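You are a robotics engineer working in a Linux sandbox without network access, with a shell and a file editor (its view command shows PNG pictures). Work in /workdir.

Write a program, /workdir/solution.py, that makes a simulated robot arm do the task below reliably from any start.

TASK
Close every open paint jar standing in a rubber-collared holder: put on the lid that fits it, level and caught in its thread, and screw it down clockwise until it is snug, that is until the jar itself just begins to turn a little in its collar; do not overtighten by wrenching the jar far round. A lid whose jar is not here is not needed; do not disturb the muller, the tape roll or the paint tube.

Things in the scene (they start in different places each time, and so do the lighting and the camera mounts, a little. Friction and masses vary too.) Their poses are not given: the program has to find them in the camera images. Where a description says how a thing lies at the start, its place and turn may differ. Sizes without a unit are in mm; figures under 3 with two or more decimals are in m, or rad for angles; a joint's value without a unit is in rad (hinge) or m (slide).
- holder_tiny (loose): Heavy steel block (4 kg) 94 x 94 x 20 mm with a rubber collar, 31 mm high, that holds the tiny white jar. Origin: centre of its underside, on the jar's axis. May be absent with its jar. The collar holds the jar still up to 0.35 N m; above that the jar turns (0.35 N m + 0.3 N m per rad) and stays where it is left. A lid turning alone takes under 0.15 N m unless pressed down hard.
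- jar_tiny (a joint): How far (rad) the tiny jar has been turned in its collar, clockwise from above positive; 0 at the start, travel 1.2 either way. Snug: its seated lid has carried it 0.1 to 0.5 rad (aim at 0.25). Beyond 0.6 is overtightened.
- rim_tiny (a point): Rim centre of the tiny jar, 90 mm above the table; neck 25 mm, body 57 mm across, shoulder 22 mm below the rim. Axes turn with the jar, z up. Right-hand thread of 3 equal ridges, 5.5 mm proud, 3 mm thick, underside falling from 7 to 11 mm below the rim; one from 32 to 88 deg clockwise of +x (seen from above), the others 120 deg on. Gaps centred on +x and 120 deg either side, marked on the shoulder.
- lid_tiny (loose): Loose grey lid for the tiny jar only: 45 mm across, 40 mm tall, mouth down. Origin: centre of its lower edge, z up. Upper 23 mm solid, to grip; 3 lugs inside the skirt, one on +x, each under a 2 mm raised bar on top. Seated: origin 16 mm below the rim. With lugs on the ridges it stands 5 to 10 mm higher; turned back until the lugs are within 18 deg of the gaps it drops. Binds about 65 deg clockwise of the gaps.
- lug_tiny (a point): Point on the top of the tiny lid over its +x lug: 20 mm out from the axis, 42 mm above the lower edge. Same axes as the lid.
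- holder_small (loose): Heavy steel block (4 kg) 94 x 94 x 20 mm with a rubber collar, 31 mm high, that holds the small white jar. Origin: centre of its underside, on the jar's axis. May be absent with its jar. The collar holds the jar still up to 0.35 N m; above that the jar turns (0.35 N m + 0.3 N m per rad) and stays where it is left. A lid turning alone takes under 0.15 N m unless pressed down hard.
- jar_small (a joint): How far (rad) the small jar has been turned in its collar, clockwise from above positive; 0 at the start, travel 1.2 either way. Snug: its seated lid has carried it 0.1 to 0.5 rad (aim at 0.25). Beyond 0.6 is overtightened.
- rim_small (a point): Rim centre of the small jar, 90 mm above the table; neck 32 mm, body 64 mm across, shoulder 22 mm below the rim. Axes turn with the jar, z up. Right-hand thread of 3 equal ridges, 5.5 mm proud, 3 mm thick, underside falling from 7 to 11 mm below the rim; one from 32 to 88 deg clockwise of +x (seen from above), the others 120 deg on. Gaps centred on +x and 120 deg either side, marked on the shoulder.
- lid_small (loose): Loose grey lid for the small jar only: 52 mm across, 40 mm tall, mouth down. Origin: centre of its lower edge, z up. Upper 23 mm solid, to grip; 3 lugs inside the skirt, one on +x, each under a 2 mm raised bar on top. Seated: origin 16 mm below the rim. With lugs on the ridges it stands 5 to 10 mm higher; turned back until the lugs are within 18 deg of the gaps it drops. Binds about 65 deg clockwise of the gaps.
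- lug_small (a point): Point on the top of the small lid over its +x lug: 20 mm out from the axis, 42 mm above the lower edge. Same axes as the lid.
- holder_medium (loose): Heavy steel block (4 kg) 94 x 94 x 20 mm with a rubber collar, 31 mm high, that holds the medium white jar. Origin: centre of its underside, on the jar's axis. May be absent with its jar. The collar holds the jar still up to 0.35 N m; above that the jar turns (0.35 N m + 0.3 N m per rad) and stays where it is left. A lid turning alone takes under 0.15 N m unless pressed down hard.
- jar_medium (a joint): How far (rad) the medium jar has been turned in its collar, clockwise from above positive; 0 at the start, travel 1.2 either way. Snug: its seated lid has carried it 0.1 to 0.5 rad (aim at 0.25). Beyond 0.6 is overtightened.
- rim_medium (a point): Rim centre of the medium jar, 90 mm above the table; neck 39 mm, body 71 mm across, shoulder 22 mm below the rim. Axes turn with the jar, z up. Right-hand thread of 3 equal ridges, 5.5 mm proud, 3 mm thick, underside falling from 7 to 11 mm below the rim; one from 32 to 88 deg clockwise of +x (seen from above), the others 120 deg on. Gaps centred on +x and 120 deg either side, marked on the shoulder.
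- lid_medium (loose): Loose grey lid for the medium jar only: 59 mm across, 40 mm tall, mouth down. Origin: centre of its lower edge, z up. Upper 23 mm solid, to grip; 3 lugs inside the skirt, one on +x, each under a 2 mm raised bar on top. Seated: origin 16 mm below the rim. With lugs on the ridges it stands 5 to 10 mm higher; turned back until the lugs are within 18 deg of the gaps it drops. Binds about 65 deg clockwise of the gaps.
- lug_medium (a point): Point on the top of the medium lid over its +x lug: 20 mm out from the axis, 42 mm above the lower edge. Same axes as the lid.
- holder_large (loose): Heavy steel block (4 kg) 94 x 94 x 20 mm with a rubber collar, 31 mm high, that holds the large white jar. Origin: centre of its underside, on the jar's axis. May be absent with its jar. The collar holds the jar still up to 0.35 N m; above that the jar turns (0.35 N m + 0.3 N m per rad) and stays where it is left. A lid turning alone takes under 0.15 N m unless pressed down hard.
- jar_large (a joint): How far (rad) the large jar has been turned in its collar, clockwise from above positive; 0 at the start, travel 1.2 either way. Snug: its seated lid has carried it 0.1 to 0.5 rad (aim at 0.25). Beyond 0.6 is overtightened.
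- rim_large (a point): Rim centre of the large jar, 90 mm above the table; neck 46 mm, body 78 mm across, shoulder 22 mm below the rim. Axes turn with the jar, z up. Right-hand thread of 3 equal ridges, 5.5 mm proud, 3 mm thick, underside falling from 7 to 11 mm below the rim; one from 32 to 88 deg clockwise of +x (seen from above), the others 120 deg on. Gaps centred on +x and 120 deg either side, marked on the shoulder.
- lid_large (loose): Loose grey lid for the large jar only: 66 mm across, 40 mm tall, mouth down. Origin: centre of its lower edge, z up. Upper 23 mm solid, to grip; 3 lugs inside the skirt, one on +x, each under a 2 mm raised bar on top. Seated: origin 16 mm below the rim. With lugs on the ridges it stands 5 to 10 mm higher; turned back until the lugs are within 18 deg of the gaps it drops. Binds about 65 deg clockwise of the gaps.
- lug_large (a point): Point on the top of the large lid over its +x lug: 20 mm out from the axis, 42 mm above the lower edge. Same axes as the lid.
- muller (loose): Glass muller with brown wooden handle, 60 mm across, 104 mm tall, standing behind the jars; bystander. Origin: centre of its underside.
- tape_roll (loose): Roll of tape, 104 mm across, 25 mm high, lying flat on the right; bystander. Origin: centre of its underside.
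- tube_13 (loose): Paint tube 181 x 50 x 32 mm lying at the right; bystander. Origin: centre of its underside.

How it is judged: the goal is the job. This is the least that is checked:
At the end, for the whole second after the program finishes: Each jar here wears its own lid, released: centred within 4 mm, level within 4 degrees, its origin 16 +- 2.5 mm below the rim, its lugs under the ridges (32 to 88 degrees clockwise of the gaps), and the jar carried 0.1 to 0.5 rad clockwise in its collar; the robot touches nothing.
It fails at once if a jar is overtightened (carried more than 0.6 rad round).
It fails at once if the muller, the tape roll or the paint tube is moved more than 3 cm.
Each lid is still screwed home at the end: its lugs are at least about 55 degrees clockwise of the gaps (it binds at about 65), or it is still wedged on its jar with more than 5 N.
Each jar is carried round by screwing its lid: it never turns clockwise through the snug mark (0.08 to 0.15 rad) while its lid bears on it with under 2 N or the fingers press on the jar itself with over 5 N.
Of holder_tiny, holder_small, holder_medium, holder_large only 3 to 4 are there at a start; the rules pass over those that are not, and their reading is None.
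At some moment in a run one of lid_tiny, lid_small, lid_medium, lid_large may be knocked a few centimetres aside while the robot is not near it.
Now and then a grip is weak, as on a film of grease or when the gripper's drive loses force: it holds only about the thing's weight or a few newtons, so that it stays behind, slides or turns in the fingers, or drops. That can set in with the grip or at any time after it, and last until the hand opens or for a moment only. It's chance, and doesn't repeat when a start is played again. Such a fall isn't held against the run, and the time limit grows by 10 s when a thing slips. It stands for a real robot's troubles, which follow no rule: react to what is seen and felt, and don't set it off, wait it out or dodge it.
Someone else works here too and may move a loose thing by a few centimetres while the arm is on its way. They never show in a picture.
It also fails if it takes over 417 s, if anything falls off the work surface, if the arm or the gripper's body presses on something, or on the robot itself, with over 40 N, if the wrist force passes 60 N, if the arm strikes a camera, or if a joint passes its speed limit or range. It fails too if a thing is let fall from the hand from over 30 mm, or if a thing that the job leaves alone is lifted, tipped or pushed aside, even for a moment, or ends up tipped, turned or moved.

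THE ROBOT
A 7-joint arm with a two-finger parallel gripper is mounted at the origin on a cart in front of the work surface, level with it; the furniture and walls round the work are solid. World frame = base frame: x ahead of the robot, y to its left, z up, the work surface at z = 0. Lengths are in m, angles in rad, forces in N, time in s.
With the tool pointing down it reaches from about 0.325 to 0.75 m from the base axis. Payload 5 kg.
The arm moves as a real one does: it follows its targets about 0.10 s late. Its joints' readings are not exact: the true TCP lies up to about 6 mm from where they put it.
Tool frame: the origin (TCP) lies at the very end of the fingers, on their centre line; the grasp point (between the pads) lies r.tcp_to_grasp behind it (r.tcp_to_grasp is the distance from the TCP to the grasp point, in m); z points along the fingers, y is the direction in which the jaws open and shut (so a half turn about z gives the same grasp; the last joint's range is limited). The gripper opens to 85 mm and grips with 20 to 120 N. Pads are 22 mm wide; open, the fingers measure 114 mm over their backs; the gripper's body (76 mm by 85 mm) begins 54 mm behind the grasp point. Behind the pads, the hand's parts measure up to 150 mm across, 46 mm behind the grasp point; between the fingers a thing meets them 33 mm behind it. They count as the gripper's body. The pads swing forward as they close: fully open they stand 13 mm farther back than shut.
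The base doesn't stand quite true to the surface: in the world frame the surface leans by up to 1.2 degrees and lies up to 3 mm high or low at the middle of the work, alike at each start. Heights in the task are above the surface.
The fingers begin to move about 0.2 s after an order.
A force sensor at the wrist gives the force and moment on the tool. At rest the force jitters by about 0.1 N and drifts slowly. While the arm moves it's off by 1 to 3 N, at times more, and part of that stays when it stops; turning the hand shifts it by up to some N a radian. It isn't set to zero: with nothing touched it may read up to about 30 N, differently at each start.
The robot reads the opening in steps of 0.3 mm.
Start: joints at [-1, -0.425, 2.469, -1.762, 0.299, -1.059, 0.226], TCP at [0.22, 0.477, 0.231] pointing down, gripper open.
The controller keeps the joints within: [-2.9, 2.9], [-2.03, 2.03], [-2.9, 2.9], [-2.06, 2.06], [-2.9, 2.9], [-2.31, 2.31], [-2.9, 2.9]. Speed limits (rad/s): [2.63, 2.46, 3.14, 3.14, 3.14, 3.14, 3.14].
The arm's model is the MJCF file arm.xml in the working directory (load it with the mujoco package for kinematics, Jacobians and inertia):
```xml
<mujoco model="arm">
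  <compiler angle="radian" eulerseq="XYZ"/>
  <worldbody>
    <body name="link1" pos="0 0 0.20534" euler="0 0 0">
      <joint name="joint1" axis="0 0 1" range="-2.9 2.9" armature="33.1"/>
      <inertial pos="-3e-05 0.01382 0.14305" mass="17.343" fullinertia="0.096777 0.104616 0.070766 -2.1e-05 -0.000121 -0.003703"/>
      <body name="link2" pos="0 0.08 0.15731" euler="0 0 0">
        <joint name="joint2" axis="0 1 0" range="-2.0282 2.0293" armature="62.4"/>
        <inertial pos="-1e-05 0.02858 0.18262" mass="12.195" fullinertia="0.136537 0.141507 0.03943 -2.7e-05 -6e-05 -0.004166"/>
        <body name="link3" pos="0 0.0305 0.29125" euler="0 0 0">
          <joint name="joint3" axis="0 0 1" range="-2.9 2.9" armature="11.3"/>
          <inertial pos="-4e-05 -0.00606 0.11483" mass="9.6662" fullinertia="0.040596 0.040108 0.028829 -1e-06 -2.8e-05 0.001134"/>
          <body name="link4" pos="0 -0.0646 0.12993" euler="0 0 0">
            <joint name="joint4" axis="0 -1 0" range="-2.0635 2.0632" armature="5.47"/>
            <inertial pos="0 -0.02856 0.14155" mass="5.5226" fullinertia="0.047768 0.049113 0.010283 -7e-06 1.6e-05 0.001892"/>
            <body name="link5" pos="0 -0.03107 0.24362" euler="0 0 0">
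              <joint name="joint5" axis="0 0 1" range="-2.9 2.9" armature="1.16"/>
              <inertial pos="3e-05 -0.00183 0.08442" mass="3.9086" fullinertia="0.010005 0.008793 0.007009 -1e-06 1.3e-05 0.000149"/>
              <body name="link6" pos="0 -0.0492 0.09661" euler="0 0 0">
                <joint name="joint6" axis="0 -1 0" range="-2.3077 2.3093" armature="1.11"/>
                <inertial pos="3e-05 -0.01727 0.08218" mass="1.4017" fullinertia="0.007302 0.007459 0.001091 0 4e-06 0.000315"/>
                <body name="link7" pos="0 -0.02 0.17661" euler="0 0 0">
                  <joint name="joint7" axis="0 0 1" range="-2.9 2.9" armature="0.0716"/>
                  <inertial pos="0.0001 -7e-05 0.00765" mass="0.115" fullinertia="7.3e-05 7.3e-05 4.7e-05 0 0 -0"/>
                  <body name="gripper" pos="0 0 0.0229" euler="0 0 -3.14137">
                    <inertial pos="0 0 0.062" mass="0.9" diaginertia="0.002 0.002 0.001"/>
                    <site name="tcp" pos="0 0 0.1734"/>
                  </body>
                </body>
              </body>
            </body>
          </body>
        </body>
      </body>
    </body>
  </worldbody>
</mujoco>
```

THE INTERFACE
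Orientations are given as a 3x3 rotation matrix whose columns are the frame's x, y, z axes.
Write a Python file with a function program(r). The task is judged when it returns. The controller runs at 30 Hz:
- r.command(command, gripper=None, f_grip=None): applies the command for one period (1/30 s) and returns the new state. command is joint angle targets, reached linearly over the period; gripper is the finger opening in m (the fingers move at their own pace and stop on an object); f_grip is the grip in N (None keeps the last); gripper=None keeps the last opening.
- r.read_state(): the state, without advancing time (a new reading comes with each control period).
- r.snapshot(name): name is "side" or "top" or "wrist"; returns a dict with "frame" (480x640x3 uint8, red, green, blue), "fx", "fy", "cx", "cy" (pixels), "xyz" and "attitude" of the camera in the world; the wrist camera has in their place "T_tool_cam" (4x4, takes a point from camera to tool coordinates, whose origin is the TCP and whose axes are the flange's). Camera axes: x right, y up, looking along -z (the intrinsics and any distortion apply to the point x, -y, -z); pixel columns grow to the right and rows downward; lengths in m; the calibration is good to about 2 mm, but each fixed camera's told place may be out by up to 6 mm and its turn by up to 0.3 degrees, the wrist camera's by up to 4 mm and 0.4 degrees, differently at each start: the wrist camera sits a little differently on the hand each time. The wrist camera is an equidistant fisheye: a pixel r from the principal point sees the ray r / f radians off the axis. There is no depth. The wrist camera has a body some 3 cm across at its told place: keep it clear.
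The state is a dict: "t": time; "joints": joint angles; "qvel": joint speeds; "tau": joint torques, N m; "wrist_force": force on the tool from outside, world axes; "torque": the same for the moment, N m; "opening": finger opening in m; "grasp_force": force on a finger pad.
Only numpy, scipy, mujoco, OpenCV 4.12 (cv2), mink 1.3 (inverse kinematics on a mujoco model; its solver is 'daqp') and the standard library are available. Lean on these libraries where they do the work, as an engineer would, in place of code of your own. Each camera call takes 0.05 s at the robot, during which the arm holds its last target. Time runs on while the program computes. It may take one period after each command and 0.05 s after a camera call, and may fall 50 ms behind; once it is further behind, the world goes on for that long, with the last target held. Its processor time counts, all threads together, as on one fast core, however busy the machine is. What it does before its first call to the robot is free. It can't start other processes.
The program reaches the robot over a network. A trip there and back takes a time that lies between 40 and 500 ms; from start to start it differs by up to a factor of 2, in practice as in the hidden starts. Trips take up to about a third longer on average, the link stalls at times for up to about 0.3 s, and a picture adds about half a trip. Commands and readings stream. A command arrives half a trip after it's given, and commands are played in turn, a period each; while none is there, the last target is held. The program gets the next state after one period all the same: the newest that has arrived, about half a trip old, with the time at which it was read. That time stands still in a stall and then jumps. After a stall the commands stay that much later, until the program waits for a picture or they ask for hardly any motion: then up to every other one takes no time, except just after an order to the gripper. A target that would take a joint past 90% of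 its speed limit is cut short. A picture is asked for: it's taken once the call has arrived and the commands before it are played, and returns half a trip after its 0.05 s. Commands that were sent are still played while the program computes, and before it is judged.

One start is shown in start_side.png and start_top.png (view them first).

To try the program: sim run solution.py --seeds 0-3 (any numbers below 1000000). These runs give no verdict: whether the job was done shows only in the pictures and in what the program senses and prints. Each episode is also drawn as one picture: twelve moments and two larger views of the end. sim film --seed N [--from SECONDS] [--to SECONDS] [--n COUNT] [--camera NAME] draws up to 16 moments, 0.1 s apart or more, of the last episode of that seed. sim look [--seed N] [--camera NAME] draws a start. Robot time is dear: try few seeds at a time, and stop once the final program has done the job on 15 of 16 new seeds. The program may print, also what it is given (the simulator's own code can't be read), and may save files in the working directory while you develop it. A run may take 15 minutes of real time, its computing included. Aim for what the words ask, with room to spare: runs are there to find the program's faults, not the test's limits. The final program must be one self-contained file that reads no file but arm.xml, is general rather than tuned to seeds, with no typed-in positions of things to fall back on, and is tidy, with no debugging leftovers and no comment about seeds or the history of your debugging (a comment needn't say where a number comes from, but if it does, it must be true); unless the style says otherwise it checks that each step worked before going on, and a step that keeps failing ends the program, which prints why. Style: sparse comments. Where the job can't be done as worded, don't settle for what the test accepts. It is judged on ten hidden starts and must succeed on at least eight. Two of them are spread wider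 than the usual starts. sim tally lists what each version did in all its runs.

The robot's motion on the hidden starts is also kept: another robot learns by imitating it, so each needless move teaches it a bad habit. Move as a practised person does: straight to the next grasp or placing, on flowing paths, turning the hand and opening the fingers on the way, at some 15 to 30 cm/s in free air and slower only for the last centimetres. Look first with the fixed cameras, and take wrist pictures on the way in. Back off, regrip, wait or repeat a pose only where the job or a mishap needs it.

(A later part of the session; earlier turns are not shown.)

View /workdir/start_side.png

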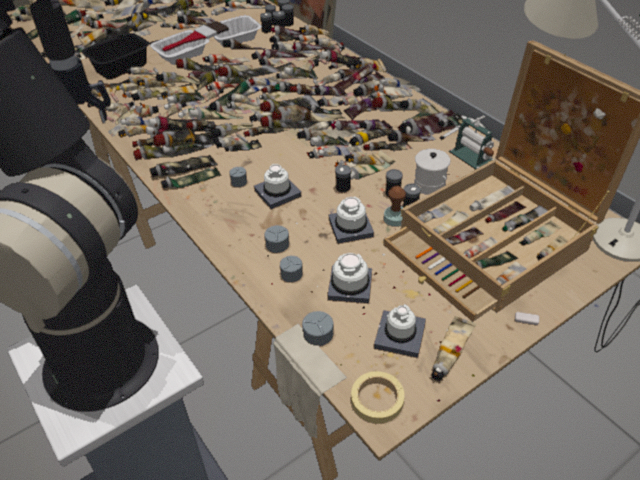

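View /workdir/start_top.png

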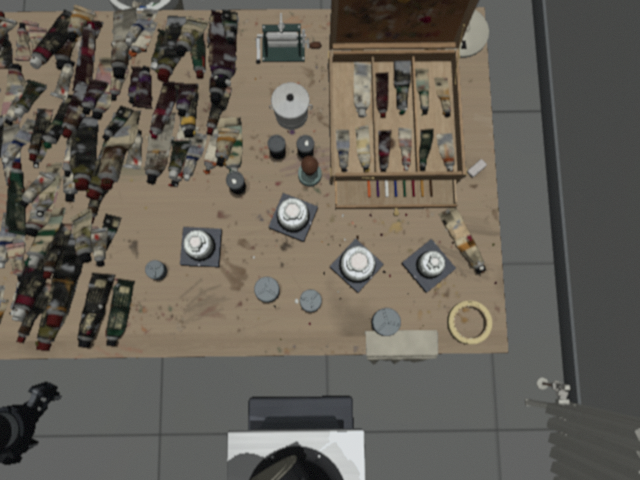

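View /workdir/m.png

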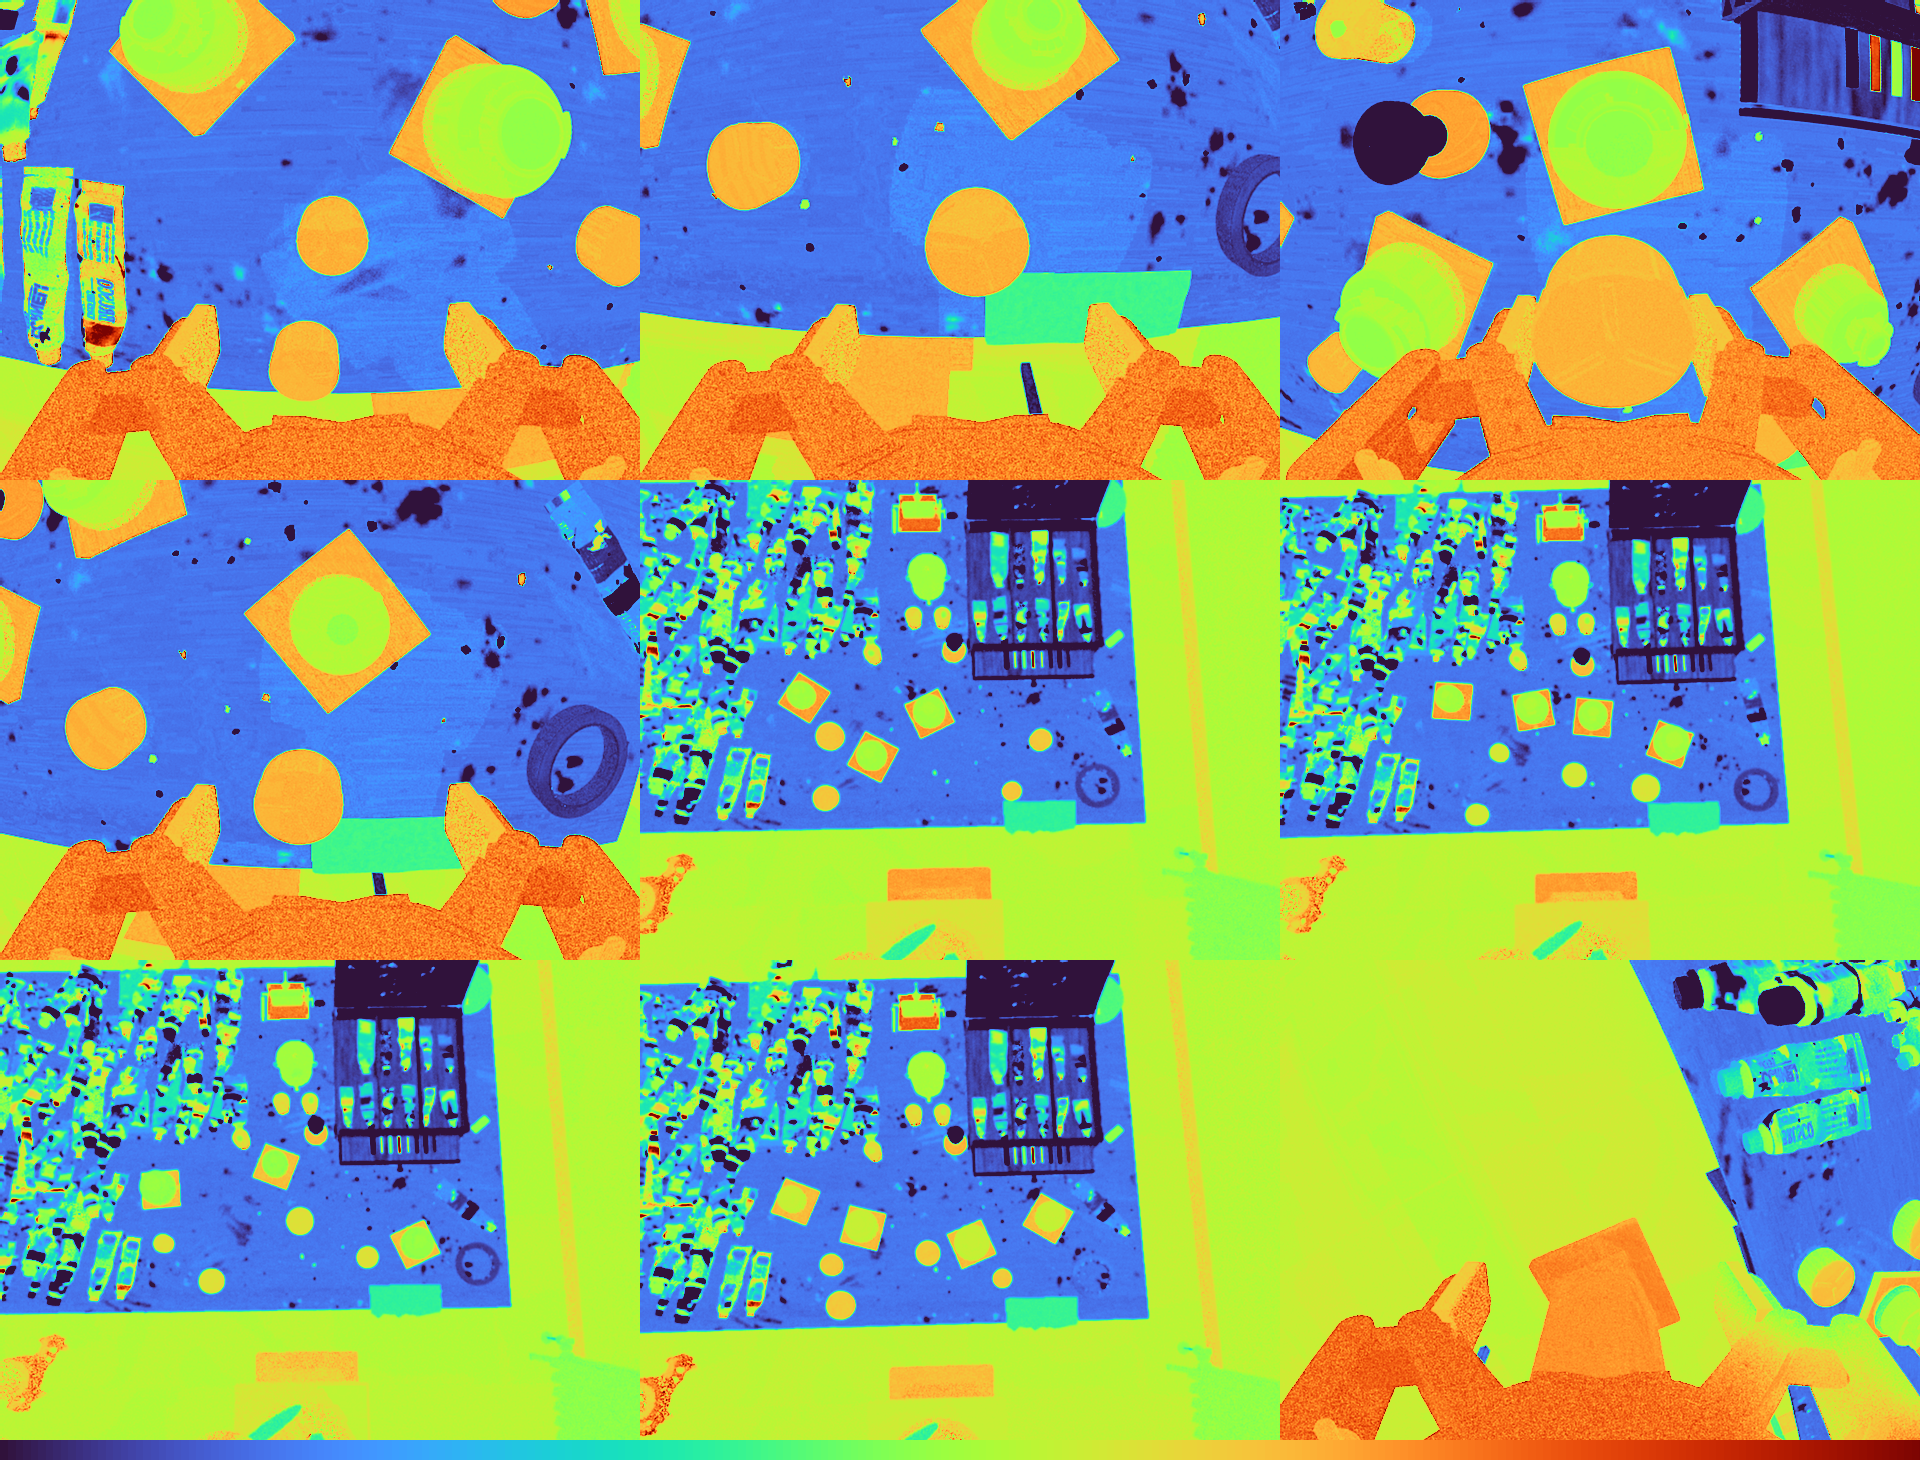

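```bash
cd /workdir; cat > vis.py <<'E'
import cv2, mujoco, numpy as np
from scipy.optimize import least_squares
from scipy.spatial.transform import Rotation
m=mujoco.MjModel.from_xml_path('arm.xml');d=mujoco.MjData(m)
def fkT(q):
    d.qpos[:]=q;mujoco.mj_kinematics(m,d);T=np.eye(4);T[:3,3]=d.site_xpos[0];T[:3,:3]=d.site_xmat[0].reshape(3,3);return T
class View:
    def __init__(self, shot, pose):
        self.shot, self.pose = shot, pose
        self.fisheye = "T_tool_cam" in shot
        self.rgb = shot["frame"].astype(np.float32)
        log = np.log(cv2.GaussianBlur(self.rgb, (0, 0), 0.7) + 4)
        cool = log[..., 2] - log[..., 0]
        wood = (cool < -0.12) & (cool > -0.5)
        self.cool = cool - np.median(cool[wood][::5])
        self.light = log[..., 1] - np.percentile(log[..., 1][wood][::5], 75)
    def project(self, points):
        c = (points - self.pose[:3, 3]) @ self.pose[:3, :3] * [1, -1, -1]
        r = np.hypot(c[..., 0], c[..., 1]) + 1e-12
        k = np.arctan2(r, c[..., 2]) / r if self.fisheye else 1 / c[..., 2]
        s = self.shot
        return c[..., :2] * k[..., None] * [s["fx"], s["fy"]] + [s["cx"], s["cy"]]
    def edges(self, image, points, tangents, reach, least):
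        uv = self.project(points)
        t = self.project(points + 1e-4 * tangents) - uv
        normal = np.c_[-t[:, 1], t[:, 0]] / np.linalg.norm(t, axis=1, keepdims=True)
        along = np.arange(-reach - 2, reach + 2.1, 0.5)
        profile = sample(image, uv[:, None] + along[:, None] * normal[:, None])
        step = cv2.filter2D(profile, -1, np.array([[1, 1, 1, 0, 0, 0, -1, -1, -1]]) / 3)[:, 4:-4]
        uv = uv + along[4 + step.argmax(1), None] * normal
        rgb = sample(self.rgb, uv[:, None] + np.arange(-3, 3.1, 0.5)[:, None] * normal[:, None])
        inner, outer = rgb[:, :2].mean(1), rgb[:, -2:].mean(1)
        contrast = ((inner - outer) ** 2).sum(1) + 1e-6
        share = ((rgb[:, 2:-2] - outer[:, None]) * (inner - outer)[:, None]).sum(2) / contrast[:, None]
        shift = 0.5 * share.sum(1) - 2.25
        good = (step.max(1) > least) & (contrast > 60) & (abs(shift) < 1.8)
        good &= ((uv > 3) & (uv < [636, 476])).all(1)
        return uv + shift[:, None] * normal, normal, good
def sample(image, uv):
    return cv2.remap(image, uv.astype(np.float32), None, cv2.INTER_LINEAR, borderMode=cv2.BORDER_REPLICATE)
def circle(r,z,n=72):
    a=np.linspace(0,2*np.pi,n,endpoint=False);c,s=np.cos(a),np.sin(a)
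    return np.c_[r*c,r*s,np.full(n,z)],np.c_[-s,c,0*a]
def square(h,z,yaw,n=20):
    P=[];T=[]
    for k in range(4):
        a=yaw+k*np.pi/2;o=np.array([np.cos(a),np.sin(a),0]);t=np.array([-o[1],o[0],0])
        P.append(o*h+np.linspace(-.042,.042,n)[:,None]*t+[0,0,z]);T.append(np.tile(t,(n,1)))
    return np.vstack(P),np.vstack(T)
def fit(view,model,x,sd,reaches,dbg=None):
    x0=x=np.array(x,float);sd=np.array(sd)
    for reach in reaches:
        found=[view.edges(im,P,T,reach,l) for im,l,P,T in model(x)]
        uv,n,good=(np.concatenate(a) for a in zip(*found))
        def res(x): return ((view.project(np.vstack([p[2] for p in model(x)]))-uv)*n).sum(1)
        x=least_squares(lambda x:np.r_[res(x)[good],(x-x0)/sd],x,loss='cauchy',f_scale=max(.3,reach/6) if reach>2 else .3,x_scale=sd,max_nfev=15).x
    e=res(x)
    if dbg is not None: dbg.append((view,uv,good,e))
    return x,(good&(abs(e)<.7)).mean(),np.sqrt(np.mean(e[good&(abs(e)<.7)]**2))
def show(dbg,name='m.png',cols=4,sz=480):
    A=[]
    for v,uv,good,e in dbg:
        c=(uv.max(0)+uv.min(0))/2;h=np.ptp(uv,axis=0).max()/2+12;k=sz/2/h
        M=np.array([[k,0,sz/2-k*c[0]],[0,k,sz/2-k*c[1]]])
        a=cv2.warpAffine((255*(v.rgb[...,::-1]/255)**.7).astype('u1'),M,(sz,sz),flags=cv2.INTER_CUBIC)
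        for p,g,ee in zip(uv,good,e): cv2.circle(a,tuple(np.round(M@np.r_[p,1]).astype(int).tolist()),2,(0,200,0) if g and abs(ee)<.7 else (0,0,255) if g else (255,0,0),-1)
        A.append(a)
    while len(A)%cols:A.append(A[0]*0)
    cv2.imwrite(name,np.vstack([np.hstack(A[i:i+cols]) for i in range(0,len(A),cols)]))
E
cat > a4.py <<'E'
from vis import *
import pickle
np.set_printoptions(precision=2,suppress=True,linewidth=170)
P,L=pickle.load(open('d/p1.pkl','rb'));dbg=[]
def V(i): return View(P[i][0],fkT(P[i][1]['joints'])@P[i][0]['T_tool_cam'])
def lid(i,p,D):
    v=V(i)
    def model(x):
        a,t=circle(D/2,.04);b,_=circle(D/2,0)
        side=((v.pose[:3,3]-p)[:2]@a[:,:2].T)>(D/2)**2
        return [(v.cool,.07,np.where(side[:,None],b,a)+x,t)]
    p=np.array(p);x,s,e=fit(v,model,p,[.02]*3,(20,6,2,2),dbg);print('lid',i,x*1e3,s,e)
for i in (1,2): lid(i,[.476,.23,0],.045)
lid(7,[.412,-.159,0],.066)
for i in (8,9,10,11): lid(i,[.468,-.004,0],.059)
for i in (13,14): lid(i,fkT(P[i][1]['joints'])[:3,3]-[0,0,.013],.059)
def jar(i,p,D,yaw):
    v=V(i)
    def model(x):
        a,t=square(.047,.02,x[3]);return [(v.cool,.15,a+x[:3],t)]
    x,s,e=fit(v,model,np.r_[p,yaw],[.02]*3+[.3],(20,6,2,2),dbg);print('sq ',i,x*1e3,s,e)
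    def model(y):
        a,t=circle(D/2,.068);return [(v.light,.3,a+y,t)]
    x,s,e=fit(v,model,x[:3],[.02]*3,(10,6,2,2),dbg);print('jar',i,x*1e3,s,e)
jar(3,[.605,.318,0],.064,.78);jar(4,[.55,.129,0],.078,-.45);jar(5,[.66,-.021,0],.071,.25);jar(6,[.542,-.187,0],.057,.68);jar(13,[.66,-.021,0],.071,.25)
show(dbg,cols=5,sz=400)
E
python a4.py
```

View /workdir/m.png

```text
lid 1 [473.29 225.98  -4.32] 0.8888888888888888 0.2859545180714029
lid 2 [474.44 229.66  -4.46] 0.8888888888888888 0.3060902361667396
lid 7 [ 404.69 -166.33   -4.55] 0.9583333333333334 0.24470077365587894
lid 8 [463.06 -11.2   -2.95] 0.9166666666666666 0.22153486705018835
lid 9 [463.28  -9.64  -3.48] 0.9166666666666666 0.22591298457066256
lid 10 [464.01  -9.88  -2.67] 0.8611111111111112 0.36361638709022026
lid 11 [462.14  -6.05  -4.49] 0.6388888888888888 0.2720396811429912
lid 13 [594.72 -23.03 115.16] 0.6944444444444444 0.2978192649733585
lid 14 [624.61 -22.9  113.08] 0.6666666666666666 0.26283272690646314
sq  3 [608.19 317.39   2.72 782.9 ] 0.875 0.254079051158397
jar 3 [606.76 317.59  -5.21] 0.8888888888888888 0.20524126000254017
sq  4 [ 545.72  123.88   -3.01 -459.93] 0.775 0.2932121926392977
jar 4 [544.58 124.14 -11.53] 0.9166666666666666 0.27693603893822355
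sq  5 [660.72 -23.52   5.82 267.87] 0.85 0.27253535619002156
jar 5 [659.21 -23.31  -1.7 ] 0.9166666666666666 0.272242100105535
sq  6 [ 537.67 -195.65   -0.86  677.81] 0.9375 0.27791667134285414
jar 6 [ 536.84 -195.5    -7.65] 0.9722222222222222 0.20101133303703644
sq  13 [663.76 -26.87  10.24 259.9 ] 0.825 0.30671865811557486
jar 13 [662.   -26.68   2.83] 0.8611111111111112 0.2372222887843482
```

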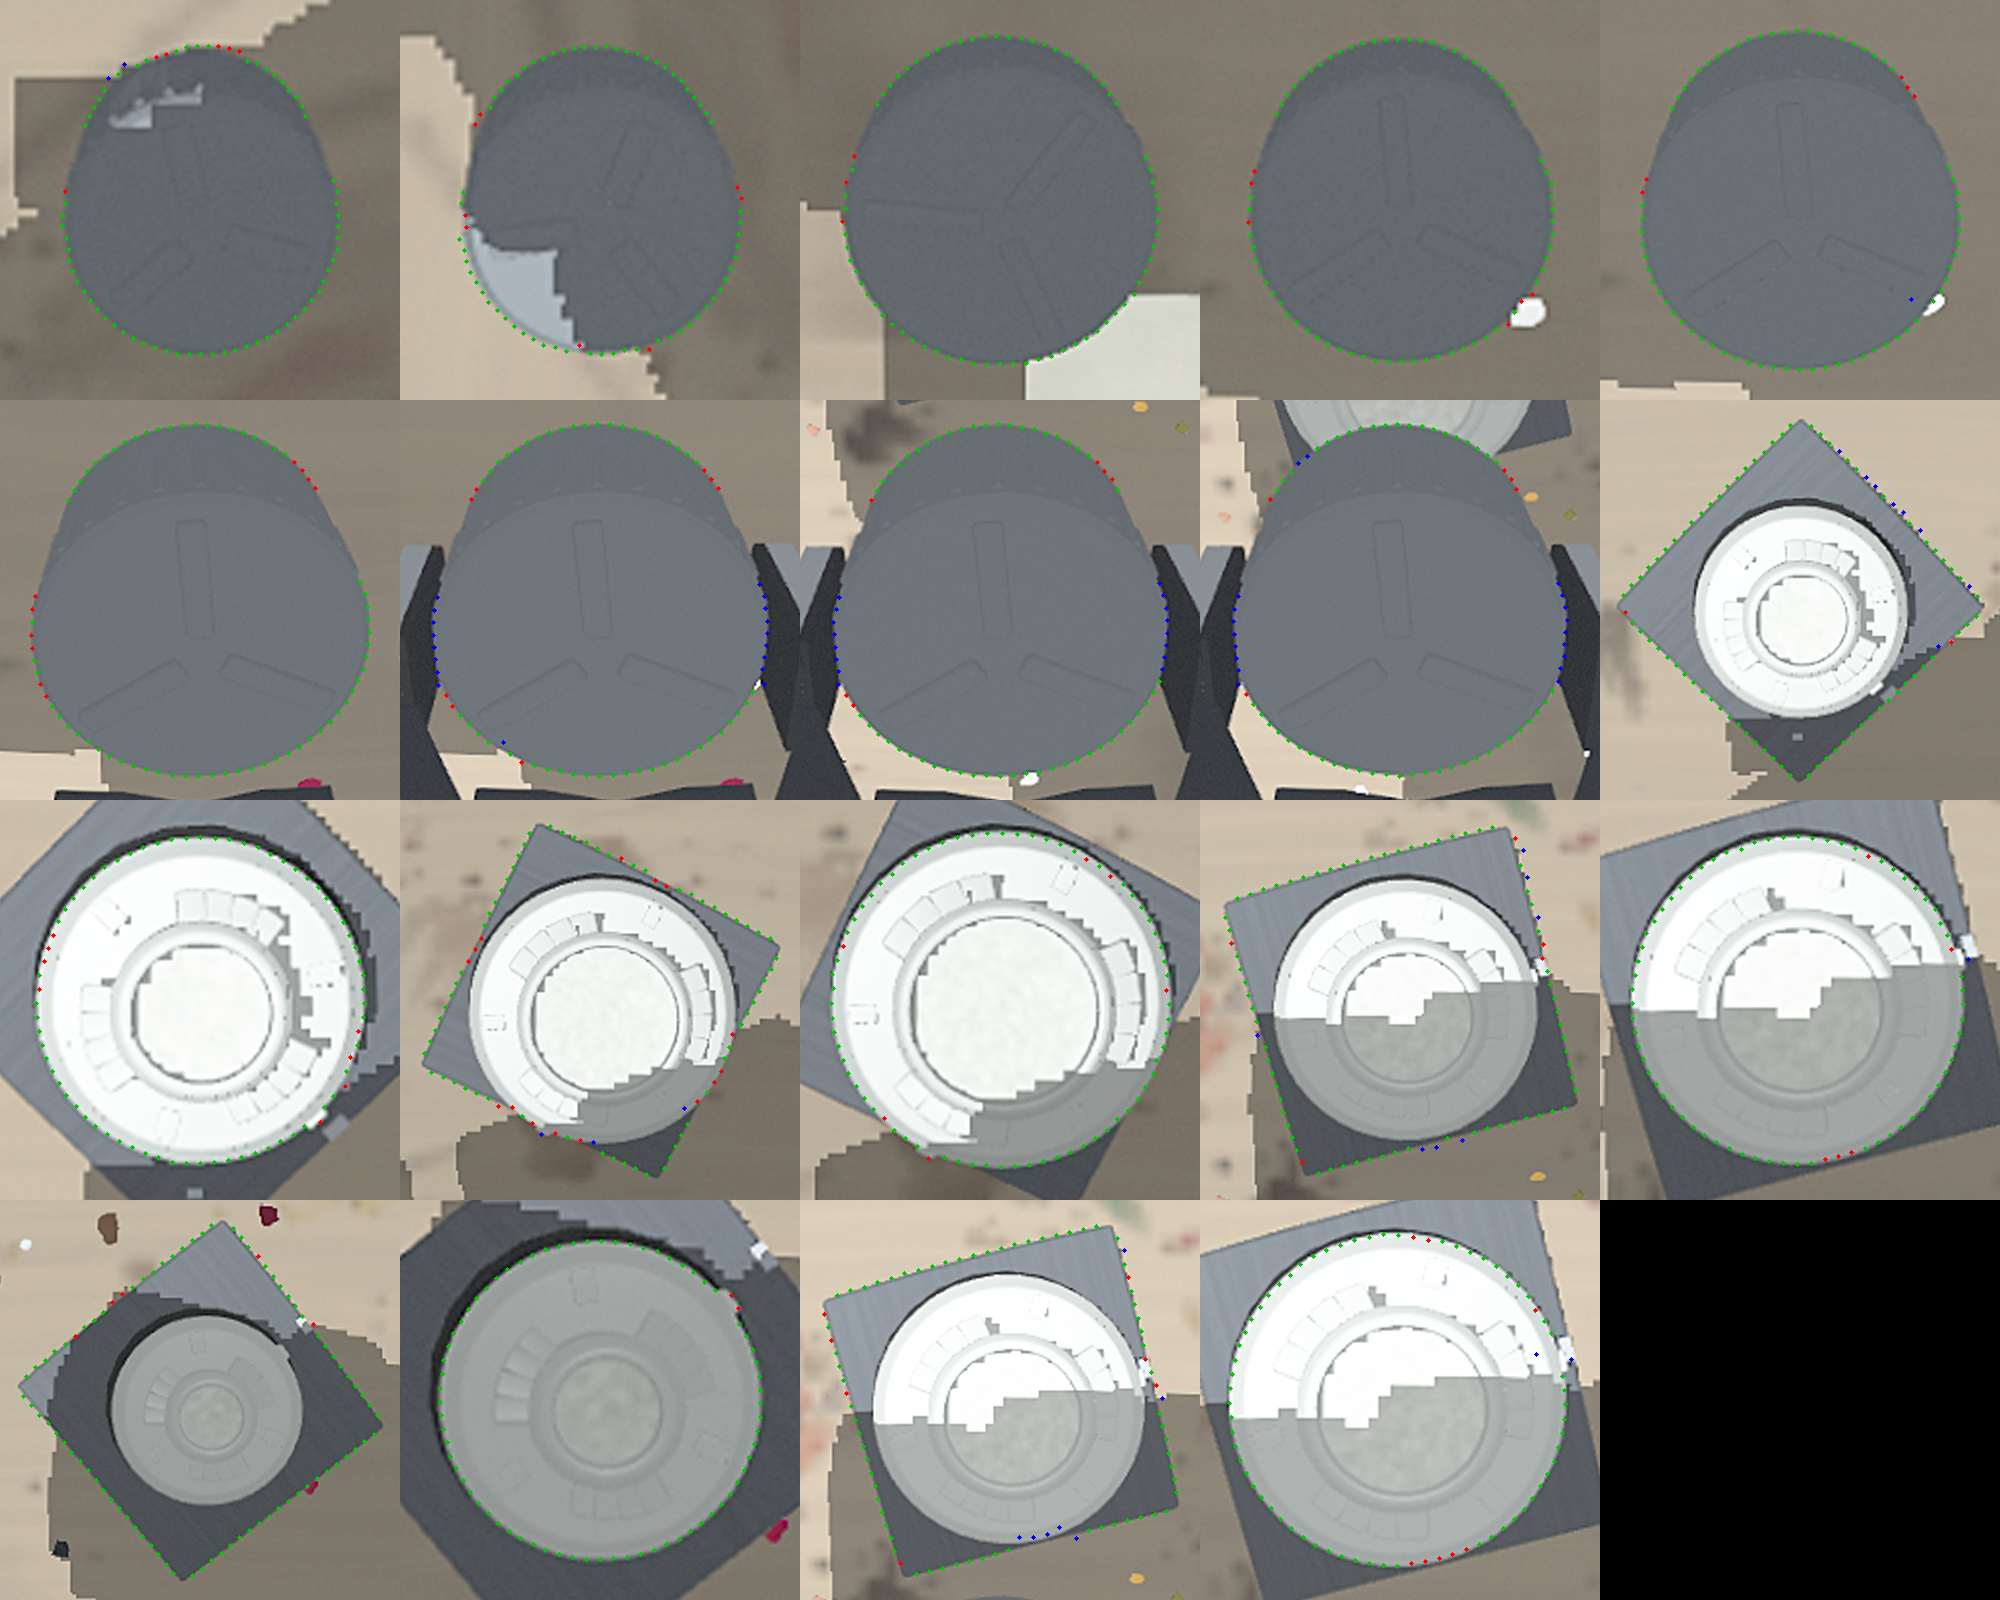

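```bash
cd /workdir; for s in $(seq 7 20); do sim look --seed $s --camera top >/dev/null; done; cat >> vis.py <<'E'
def cylinder(view,base,r,z0,z1):
    top,t=circle(r,z1)
    near=top[:,:2]@(view.pose[:2,3]-base[:2])>r*r
    top[near,2]=z0
    return top+base,t
def plan(view,image,centre,half,z,cell=.002):
    x,y=np.meshgrid(*(np.arange(c-h,c+h,cell) for c,h in zip(centre,half)),indexing='ij')
    grid=np.stack([x,y,np.full_like(x,z)],-1)
    return sample(image,view.project(grid)),grid
def disc_score(flat,inner,ring,cell=.002):
    n=int(ring[1]/cell)+1
    r=np.hypot(*np.mgrid[-n:n+1,-n:n+1])*cell
    a,b=r<inner,(r>ring[0])&(r<ring[1])
    return cv2.filter2D(flat,-1,a/a.sum()-b/b.sum(),borderType=cv2.BORDER_REPLICATE)
def peaks(score,grid,least,n):
    score=score.copy();out=[]
    while len(out)<n and score.max()>least:
        i=np.unravel_index(score.argmax(),score.shape);out.append((grid[i],score[i]))
        score[np.linalg.norm(grid-grid[i],axis=-1)<.04]=-1
    return out
def survey(v):
    flat,grid=plan(v,np.clip(v.light,-.5,.5),(.52,0),(.27,.56),.06)
    jars=[];lids=[]
    for p,s in peaks(disc_score(flat,.026,(.040,.047)),grid,.35,6):
        x,q,e=fit(v,lambda x:[(v.light,.15,*cylinder(v,np.r_[x[:2],0],x[2],.035,.0605))],np.r_[p[:2],.034],[.02]*3,(5,2,2));jars.append((x,s,q))
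    flat,grid=plan(v,np.clip(v.cool,0.1,.33),(.52,0),(.27,.56),.03)
    sc=np.max([disc_score(flat,r-.002,(r+.005,r+.012)) for r in (.0225,.026,.0295,.033)],0)
    for p,s in peaks(sc,grid,.12,7):
        x,q,e=fit(v,lambda x:[(v.cool,.05,*cylinder(v,np.r_[x[:2],0],x[2],.0,.04))],np.r_[p[:2],.028],[.02]*3,(5,2,2));lids.append((x,s,q,float(sample(v.light,v.project(np.r_[x[:2],.04][None,None]))[0,0])))
    return jars,lids
E
cat > a5.py <<'E'
from vis import *
import pickle,time
o=pickle.load(open('d/p0_0.pkl','rb'))['top'];T=np.eye(4);T[:3,:3]=o['attitude'];T[:3,3]=o['xyz']
for f in [0,1,2,3,4,5,6]+list(range(8,22)):
    if f:o['frame']=cv2.imread(f'pics/look_{f}.png')[...,::-1]
    t=time.process_time();J,L=survey(View(o,T));print(f,round(time.process_time()-t,2))
    print('  J',' | '.join(f'{x[0]:.2f},{x[1]:.2f} D{2e3*x[2]:.1f} s{s:.2f} q{q:.2f}' for x,s,q in J))
    print('  L',' | '.join(f'{x[0]:.2f},{x[1]:.2f} D{2e3*x[2]:.1f} s{s:.3f} q{q:.2f} l{l:.1f}' for x,s,q,l in L))
E
python a5.py
```

```text
0 0.38
  J 0.66,-0.02 D67.6 s0.79 q1.00 | 0.55,-0.19 D53.4 s0.78 q1.00 | 0.55,0.13 D74.2 s0.78 q0.99 | 0.61,0.32 D61.9 s0.71 q0.85
  L 0.38,0.25 D49.0 s0.228 q0.67 l-0.1 | 0.47,-0.00 D60.6 s0.226 q0.69 l-0.1 | 0.48,0.23 D44.9 s0.226 q0.54 l-0.1 | 0.41,-0.16 D62.5 s0.222 q0.58 l-0.1 | 0.75,0.14 D48.5 s0.176 q0.57 l0.3 | 0.66,0.09 D53.5 s0.144 q0.33 l-1.0 | 0.38,0.42 D25.6 s0.125 q0.65 l-1.0
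1 0.28
  J 0.52,0.17 D59.9 s0.77 q0.99 | 0.63,0.03 D67.0 s0.75 q0.99 | 0.66,0.34 D54.6 s0.68 q1.00
  L 0.42,0.27 D60.5 s0.229 q0.50 l-0.1 | 0.57,0.27 D66.5 s0.229 q0.46 l-0.2 | 0.56,-0.24 D54.3 s0.228 q0.58 l-0.1 | 0.44,-0.17 D46.8 s0.217 q0.57 l-0.1 | 0.77,0.17 D47.7 s0.157 q0.61 l0.2 | 0.79,-0.03 D53.9 s0.131 q0.31 l-1.0 | 0.67,0.32 D130.3 s0.129 q0.24 l0.1
2 0.36
  J 0.55,-0.21 D72.6 s0.80 q1.00 | 0.62,-0.02 D59.4 s0.78 q0.97 | 0.63,0.12 D66.3 s0.68 q0.99 | 0.66,0.32 D54.6 s0.56 q0.78
  L 0.45,-0.15 D62.9 s0.204 q0.54 l-0.1 | 0.47,0.02 D56.4 s0.203 q0.76 l-0.1 | 0.38,0.25 D46.3 s0.201 q0.54 l0.1 | 0.53,0.20 D42.2 s0.200 q0.51 l0.0 | 0.76,0.16 D46.2 s0.182 q0.57 l0.3 | 0.75,-0.00 D51.9 s0.156 q0.33 l-1.0 | 0.63,0.30 D39.0 s0.128 q0.12 l-1.5
3 0.39
  J 0.50,-0.27 D65.3 s0.81 q1.00 | 0.70,0.07 D52.0 s0.73 q1.00 | 0.63,0.35 D72.9 s0.66 q0.88
  L 0.50,0.33 D39.9 s0.217 q0.56 l0.0 | 0.41,0.21 D55.3 s0.214 q0.54 l0.1 | 0.47,-0.16 D47.5 s0.213 q0.54 l0.1 | 0.56,0.01 D59.4 s0.213 q0.57 l0.1 | 0.76,0.15 D47.1 s0.181 q0.51 l0.3 | 0.78,-0.03 D53.0 s0.141 q0.26 l-1.0 | 0.66,0.05 D44.7 s0.126 q0.29 l-0.8
4 0.39
  J 0.50,-0.07 D73.3 s0.66 q1.00 | 0.54,0.19 D66.2 s0.64 q1.00 | 0.57,-0.26 D59.5 s0.63 q1.00 | 0.61,0.36 D52.5 s0.53 q0.79
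  L 0.45,0.26 D53.6 s0.229 q0.57 l-0.1 | 0.36,0.24 D64.1 s0.229 q0.64 l-0.1 | 0.42,-0.14 D41.8 s0.227 q0.61 l-0.1 | 0.48,0.03 D61.8 s0.226 q0.72 l-0.1 | 0.73,0.17 D47.5 s0.192 q0.50 l0.2 | 0.75,-0.03 D53.8 s0.157 q0.24 l-1.1 | 0.35,0.44 D41.2 s0.126 q0.36 l-0.6
5 0.39
  J 0.58,0.04 D65.3 s0.69 q0.99 | 0.53,-0.11 D58.7 s0.69 q0.99 | 0.54,0.25 D51.6 s0.59 q0.99
  L 0.44,0.18 D51.2 s0.218 q0.60 l-0.1 | 0.52,-0.33 D58.8 s0.217 q0.53 l-0.0 | 0.45,0.01 D62.1 s0.214 q0.60 l0.0 | 0.38,0.24 D45.1 s0.211 q0.58 l-0.0 | 0.75,0.16 D46.7 s0.190 q0.50 l0.2 | 0.75,-0.04 D61.0 s0.157 q0.21 l-0.9
6 0.38
  J 0.57,0.14 D65.6 s0.63 q0.94 | 0.72,0.04 D58.4 s0.58 q0.96 | 0.63,-0.23 D51.8 s0.55 q1.00 | 0.64,0.31 D71.8 s0.53 q0.83
  L 0.46,0.32 D51.4 s0.229 q0.51 l-0.0 | 0.44,0.19 D55.8 s0.227 q0.58 l-0.0 | 0.49,-0.21 D61.5 s0.226 q0.65 l-0.0 | 0.49,0.03 D40.3 s0.222 q0.74 l0.0 | 0.78,0.16 D33.1 s0.146 q0.49 l-0.3 | 0.63,-0.07 D55.9 s0.120 q0.65 l-0.8
8 0.39
  J 0.64,0.10 D66.9 s0.75 q0.99 | 0.63,0.26 D60.3 s0.72 q0.97 | 0.52,-0.19 D52.8 s0.70 q1.00
  L 0.52,0.15 D51.3 s0.229 q0.61 l-0.1 | 0.51,0.30 D61.8 s0.229 q0.54 l-0.1 | 0.60,-0.28 D68.8 s0.229 q0.51 l-0.1 | 0.45,0.03 D46.9 s0.224 q0.83 l-0.0 | 0.77,0.19 D46.1 s0.169 q0.42 l0.1 | 0.73,-0.00 D57.1 s0.142 q0.25 l-1.3 | 0.39,0.46 D24.0 s0.128 q0.67 l-1.2
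9 0.44
  J 0.58,-0.20 D66.3 s0.70 q0.99 | 0.54,0.19 D59.8 s0.69 q0.99 | 0.61,0.04 D73.2 s0.65 q0.99 | 0.62,0.32 D53.5 s0.59 q0.94
  L 0.44,0.28 D52.7 s0.229 q0.54 l0.1 | 0.51,-0.30 D51.1 s0.229 q0.54 l0.0 | 0.45,0.04 D58.4 s0.228 q0.44 l0.1 | 0.51,-0.11 D39.0 s0.227 q0.62 l0.0 | 0.74,0.17 D47.0 s0.195 q0.42 l0.2 | 0.73,0.01 D56.1 s0.157 q0.29 l-1.3 | 0.63,0.48 D56.8 s0.124 q0.22 l-0.0
10 0.4
  J 0.51,-0.17 D59.6 s0.72 q0.99 | 0.58,-0.00 D72.8 s0.67 q1.00 | 0.62,0.19 D52.9 s0.59 q1.00
  L 0.52,0.21 D39.6 s0.201 q0.53 l0.1 | 0.43,-0.10 D52.8 s0.199 q0.61 l0.1 | 0.45,0.13 D58.3 s0.198 q0.53 l0.0 | 0.76,0.14 D47.2 s0.184 q0.57 l0.3 | 0.38,-0.30 D47.8 s0.180 q0.47 l0.1 | 0.75,-0.01 D54.6 s0.159 q0.28 l-1.2 | 0.58,0.17 D39.6 s0.122 q0.11 l-0.6
11 0.31
  J 0.52,0.21 D59.1 s0.78 q1.00 | 0.67,0.03 D66.1 s0.77 q1.00 | 0.65,0.29 D73.3 s0.63 q0.99
  L 0.47,0.10 D63.9 s0.195 q0.85 l-0.0 | 0.45,0.30 D52.0 s0.193 q0.56 l-0.1 | 0.50,0.00 D55.8 s0.192 q0.74 l-0.0 | 0.53,-0.10 D41.6 s0.188 q0.68 l-0.0 | 0.75,0.18 D46.8 s0.147 q0.56 l0.3
12 0.32
  J 0.60,-0.24 D61.7 s0.83 q1.00 | 0.54,-0.10 D75.4 s0.78 q0.94 | 0.68,0.05 D68.9 s0.73 q0.93 | 0.62,0.21 D56.0 s0.65 q0.82
  L 0.44,0.15 D59.1 s0.228 q0.56 l-0.2 | 0.50,0.30 D53.1 s0.228 q0.60 l-0.2 | 0.54,0.05 D46.8 s0.228 q0.53 l-0.2 | 0.41,-0.25 D63.6 s0.224 q0.60 l-0.2 | 0.74,0.15 D48.1 s0.181 q0.58 l0.2 | 0.75,-0.04 D54.2 s0.159 q0.39 l-1.2 | 0.59,-0.23 D71.4 s0.126 q0.19 l0.5
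13 0.33
  J 0.59,-0.02 D65.0 s0.75 q1.00 | 0.54,0.26 D58.7 s0.74 q0.99 | 0.52,-0.20 D71.8 s0.70 q1.00 | 0.65,0.13 D51.9 s0.68 q1.00
  L 0.44,0.12 D67.1 s0.229 q0.61 l-0.1 | 0.57,-0.28 D54.0 s0.228 q0.53 l-0.1 | 0.44,0.31 D59.3 s0.226 q0.53 l-0.2 | 0.50,-0.07 D43.5 s0.222 q0.67 l-0.0 | 0.76,0.16 D46.5 s0.188 q0.51 l0.2 | 0.77,-0.02 D53.0 s0.160 q0.25 l-1.0 | 0.63,0.11 D122.4 s0.124 q0.17 l-0.2
14 0.35
  J 0.69,0.02 D60.3 s0.75 q1.00 | 0.59,0.23 D53.5 s0.72 q1.00 | 0.55,0.07 D73.6 s0.71 q1.00
  L 0.44,0.11 D46.8 s0.201 q0.62 l-0.0 | 0.57,-0.08 D63.5 s0.201 q0.54 l-0.0 | 0.40,0.21 D41.4 s0.199 q0.61 l-0.1 | 0.55,-0.22 D57.2 s0.196 q0.50 l-0.0 | 0.80,-0.04 D54.4 s0.147 q0.24 l-0.8 | 0.78,0.16 D35.9 s0.133 q0.42 l-0.3
15 0.37
  J 0.62,-0.05 D54.5 s0.85 q1.00 | 0.54,-0.23 D61.5 s0.85 q1.00 | 0.58,0.10 D74.6 s0.80 q1.00
  L 0.44,-0.30 D61.5 s0.229 q0.53 l-0.1 | 0.53,0.26 D55.3 s0.229 q0.36 l-0.1 | 0.41,0.18 D47.5 s0.228 q0.49 l-0.1 | 0.44,-0.06 D68.1 s0.228 q0.69 l-0.1 | 0.73,0.16 D48.4 s0.180 q0.57 l0.3 | 0.75,-0.02 D56.7 s0.161 q0.40 l-0.8 | 0.35,0.43 D41.1 s0.124 q0.32 l-0.4
16 0.4
  J 0.60,0.14 D59.4 s0.58 q0.97 | 0.50,-0.18 D66.6 s0.57 q0.97 | 0.66,-0.01 D73.2 s0.55 q1.00 | 0.64,0.31 D51.5 s0.52 q0.71
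  L 0.51,-0.33 D62.0 s0.198 q0.47 l0.0 | 0.55,0.23 D54.0 s0.197 q0.65 l-0.1 | 0.49,0.32 D60.4 s0.196 q0.68 l-0.1 | 0.55,-0.03 D42.1 s0.193 q0.49 l0.0 | 0.76,0.16 D35.3 s0.155 q0.53 l-0.3 | 0.63,-0.15 D56.0 s0.129 q0.33 l-0.8
17 0.35
  J 0.58,-0.02 D72.0 s0.67 q1.00 | 0.70,0.04 D66.0 s0.63 q0.97 | 0.63,-0.23 D52.5 s0.61 q1.00
  L 0.51,0.28 D60.6 s0.226 q0.51 l-0.1 | 0.44,-0.08 D49.3 s0.225 q0.61 l-0.0 | 0.45,0.21 D42.2 s0.223 q0.51 l-0.1 | 0.44,-0.17 D62.6 s0.220 q0.56 l-0.0 | 0.76,0.15 D47.6 s0.189 q0.61 l0.2 | 0.39,0.41 D43.1 s0.123 q0.31 l-0.5
18 0.37
  J 0.66,0.00 D53.3 s0.70 q1.00 | 0.62,0.29 D66.4 s0.69 q0.83 | 0.64,-0.23 D74.0 s0.67 q0.99
  L 0.41,0.33 D53.0 s0.208 q0.51 l-0.1 | 0.55,-0.08 D67.8 s0.201 q0.65 l-0.0 | 0.46,0.05 D46.2 s0.198 q0.61 l-0.0 | 0.40,-0.33 D61.8 s0.177 q0.50 l-0.1 | 0.78,0.16 D36.0 s0.140 q0.46 l-0.3 | 0.78,-0.02 D55.6 s0.120 q0.39 l-0.9
19 0.4
  J 0.61,-0.24 D52.6 s0.78 q1.00 | 0.66,0.03 D65.6 s0.77 q1.00 | 0.52,-0.11 D72.0 s0.76 q1.00 | 0.65,0.26 D59.3 s0.73 q1.00
  L 0.44,0.24 D50.8 s0.227 q0.54 l-0.0 | 0.52,0.21 D58.9 s0.227 q0.53 l-0.0 | 0.47,0.03 D63.2 s0.224 q0.74 l-0.0 | 0.41,-0.29 D45.8 s0.202 q0.49 l-0.0 | 0.75,0.14 D46.5 s0.183 q0.62 l0.2 | 0.78,-0.05 D49.2 s0.153 q0.35 l-0.9 | 0.59,-0.24 D65.2 s0.124 q0.21 l0.2
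20 0.34
  J 0.55,0.16 D58.0 s0.75 q1.00 | 0.59,-0.13 D71.4 s0.74 q0.99 | 0.65,0.30 D64.0 s0.70 q0.81
  L 0.56,-0.31 D67.5 s0.209 q0.47 l-0.1 | 0.42,-0.13 D41.7 s0.192 q0.44 l0.0 | 0.50,0.04 D60.5 s0.186 q0.69 l-0.1 | 0.56,0.34 D52.2 s0.181 q0.53 l-0.2 | 0.77,-0.04 D53.0 s0.157 q0.31 l-0.9 | 0.75,0.16 D34.8 s0.148 q0.44 l-0.4
21 0.39
  J 0.60,0.31 D55.3 s0.91 q0.92 | 0.66,0.11 D61.4 s0.89 q0.97 | 0.54,-0.10 D74.6 s0.81 q0.97 | 0.45,-0.35 D54.4 s0.39 q0.50
  L 0.55,0.01 D50.0 s0.216 q0.72 l-0.3 | 0.45,0.21 D44.7 s0.215 q0.72 l-0.3 | 0.52,0.15 D57.0 s0.214 q0.75 l-0.3 | 0.75,0.17 D46.1 s0.178 q0.42 l0.2 | 0.76,-0.01 D56.3 s0.152 q0.32 l-0.8 | 0.53,-0.26 D66.1 s0.139 q0.54 l-0.2 | 0.57,0.32 D55.0 s0.126 q0.25 l-0.8
```

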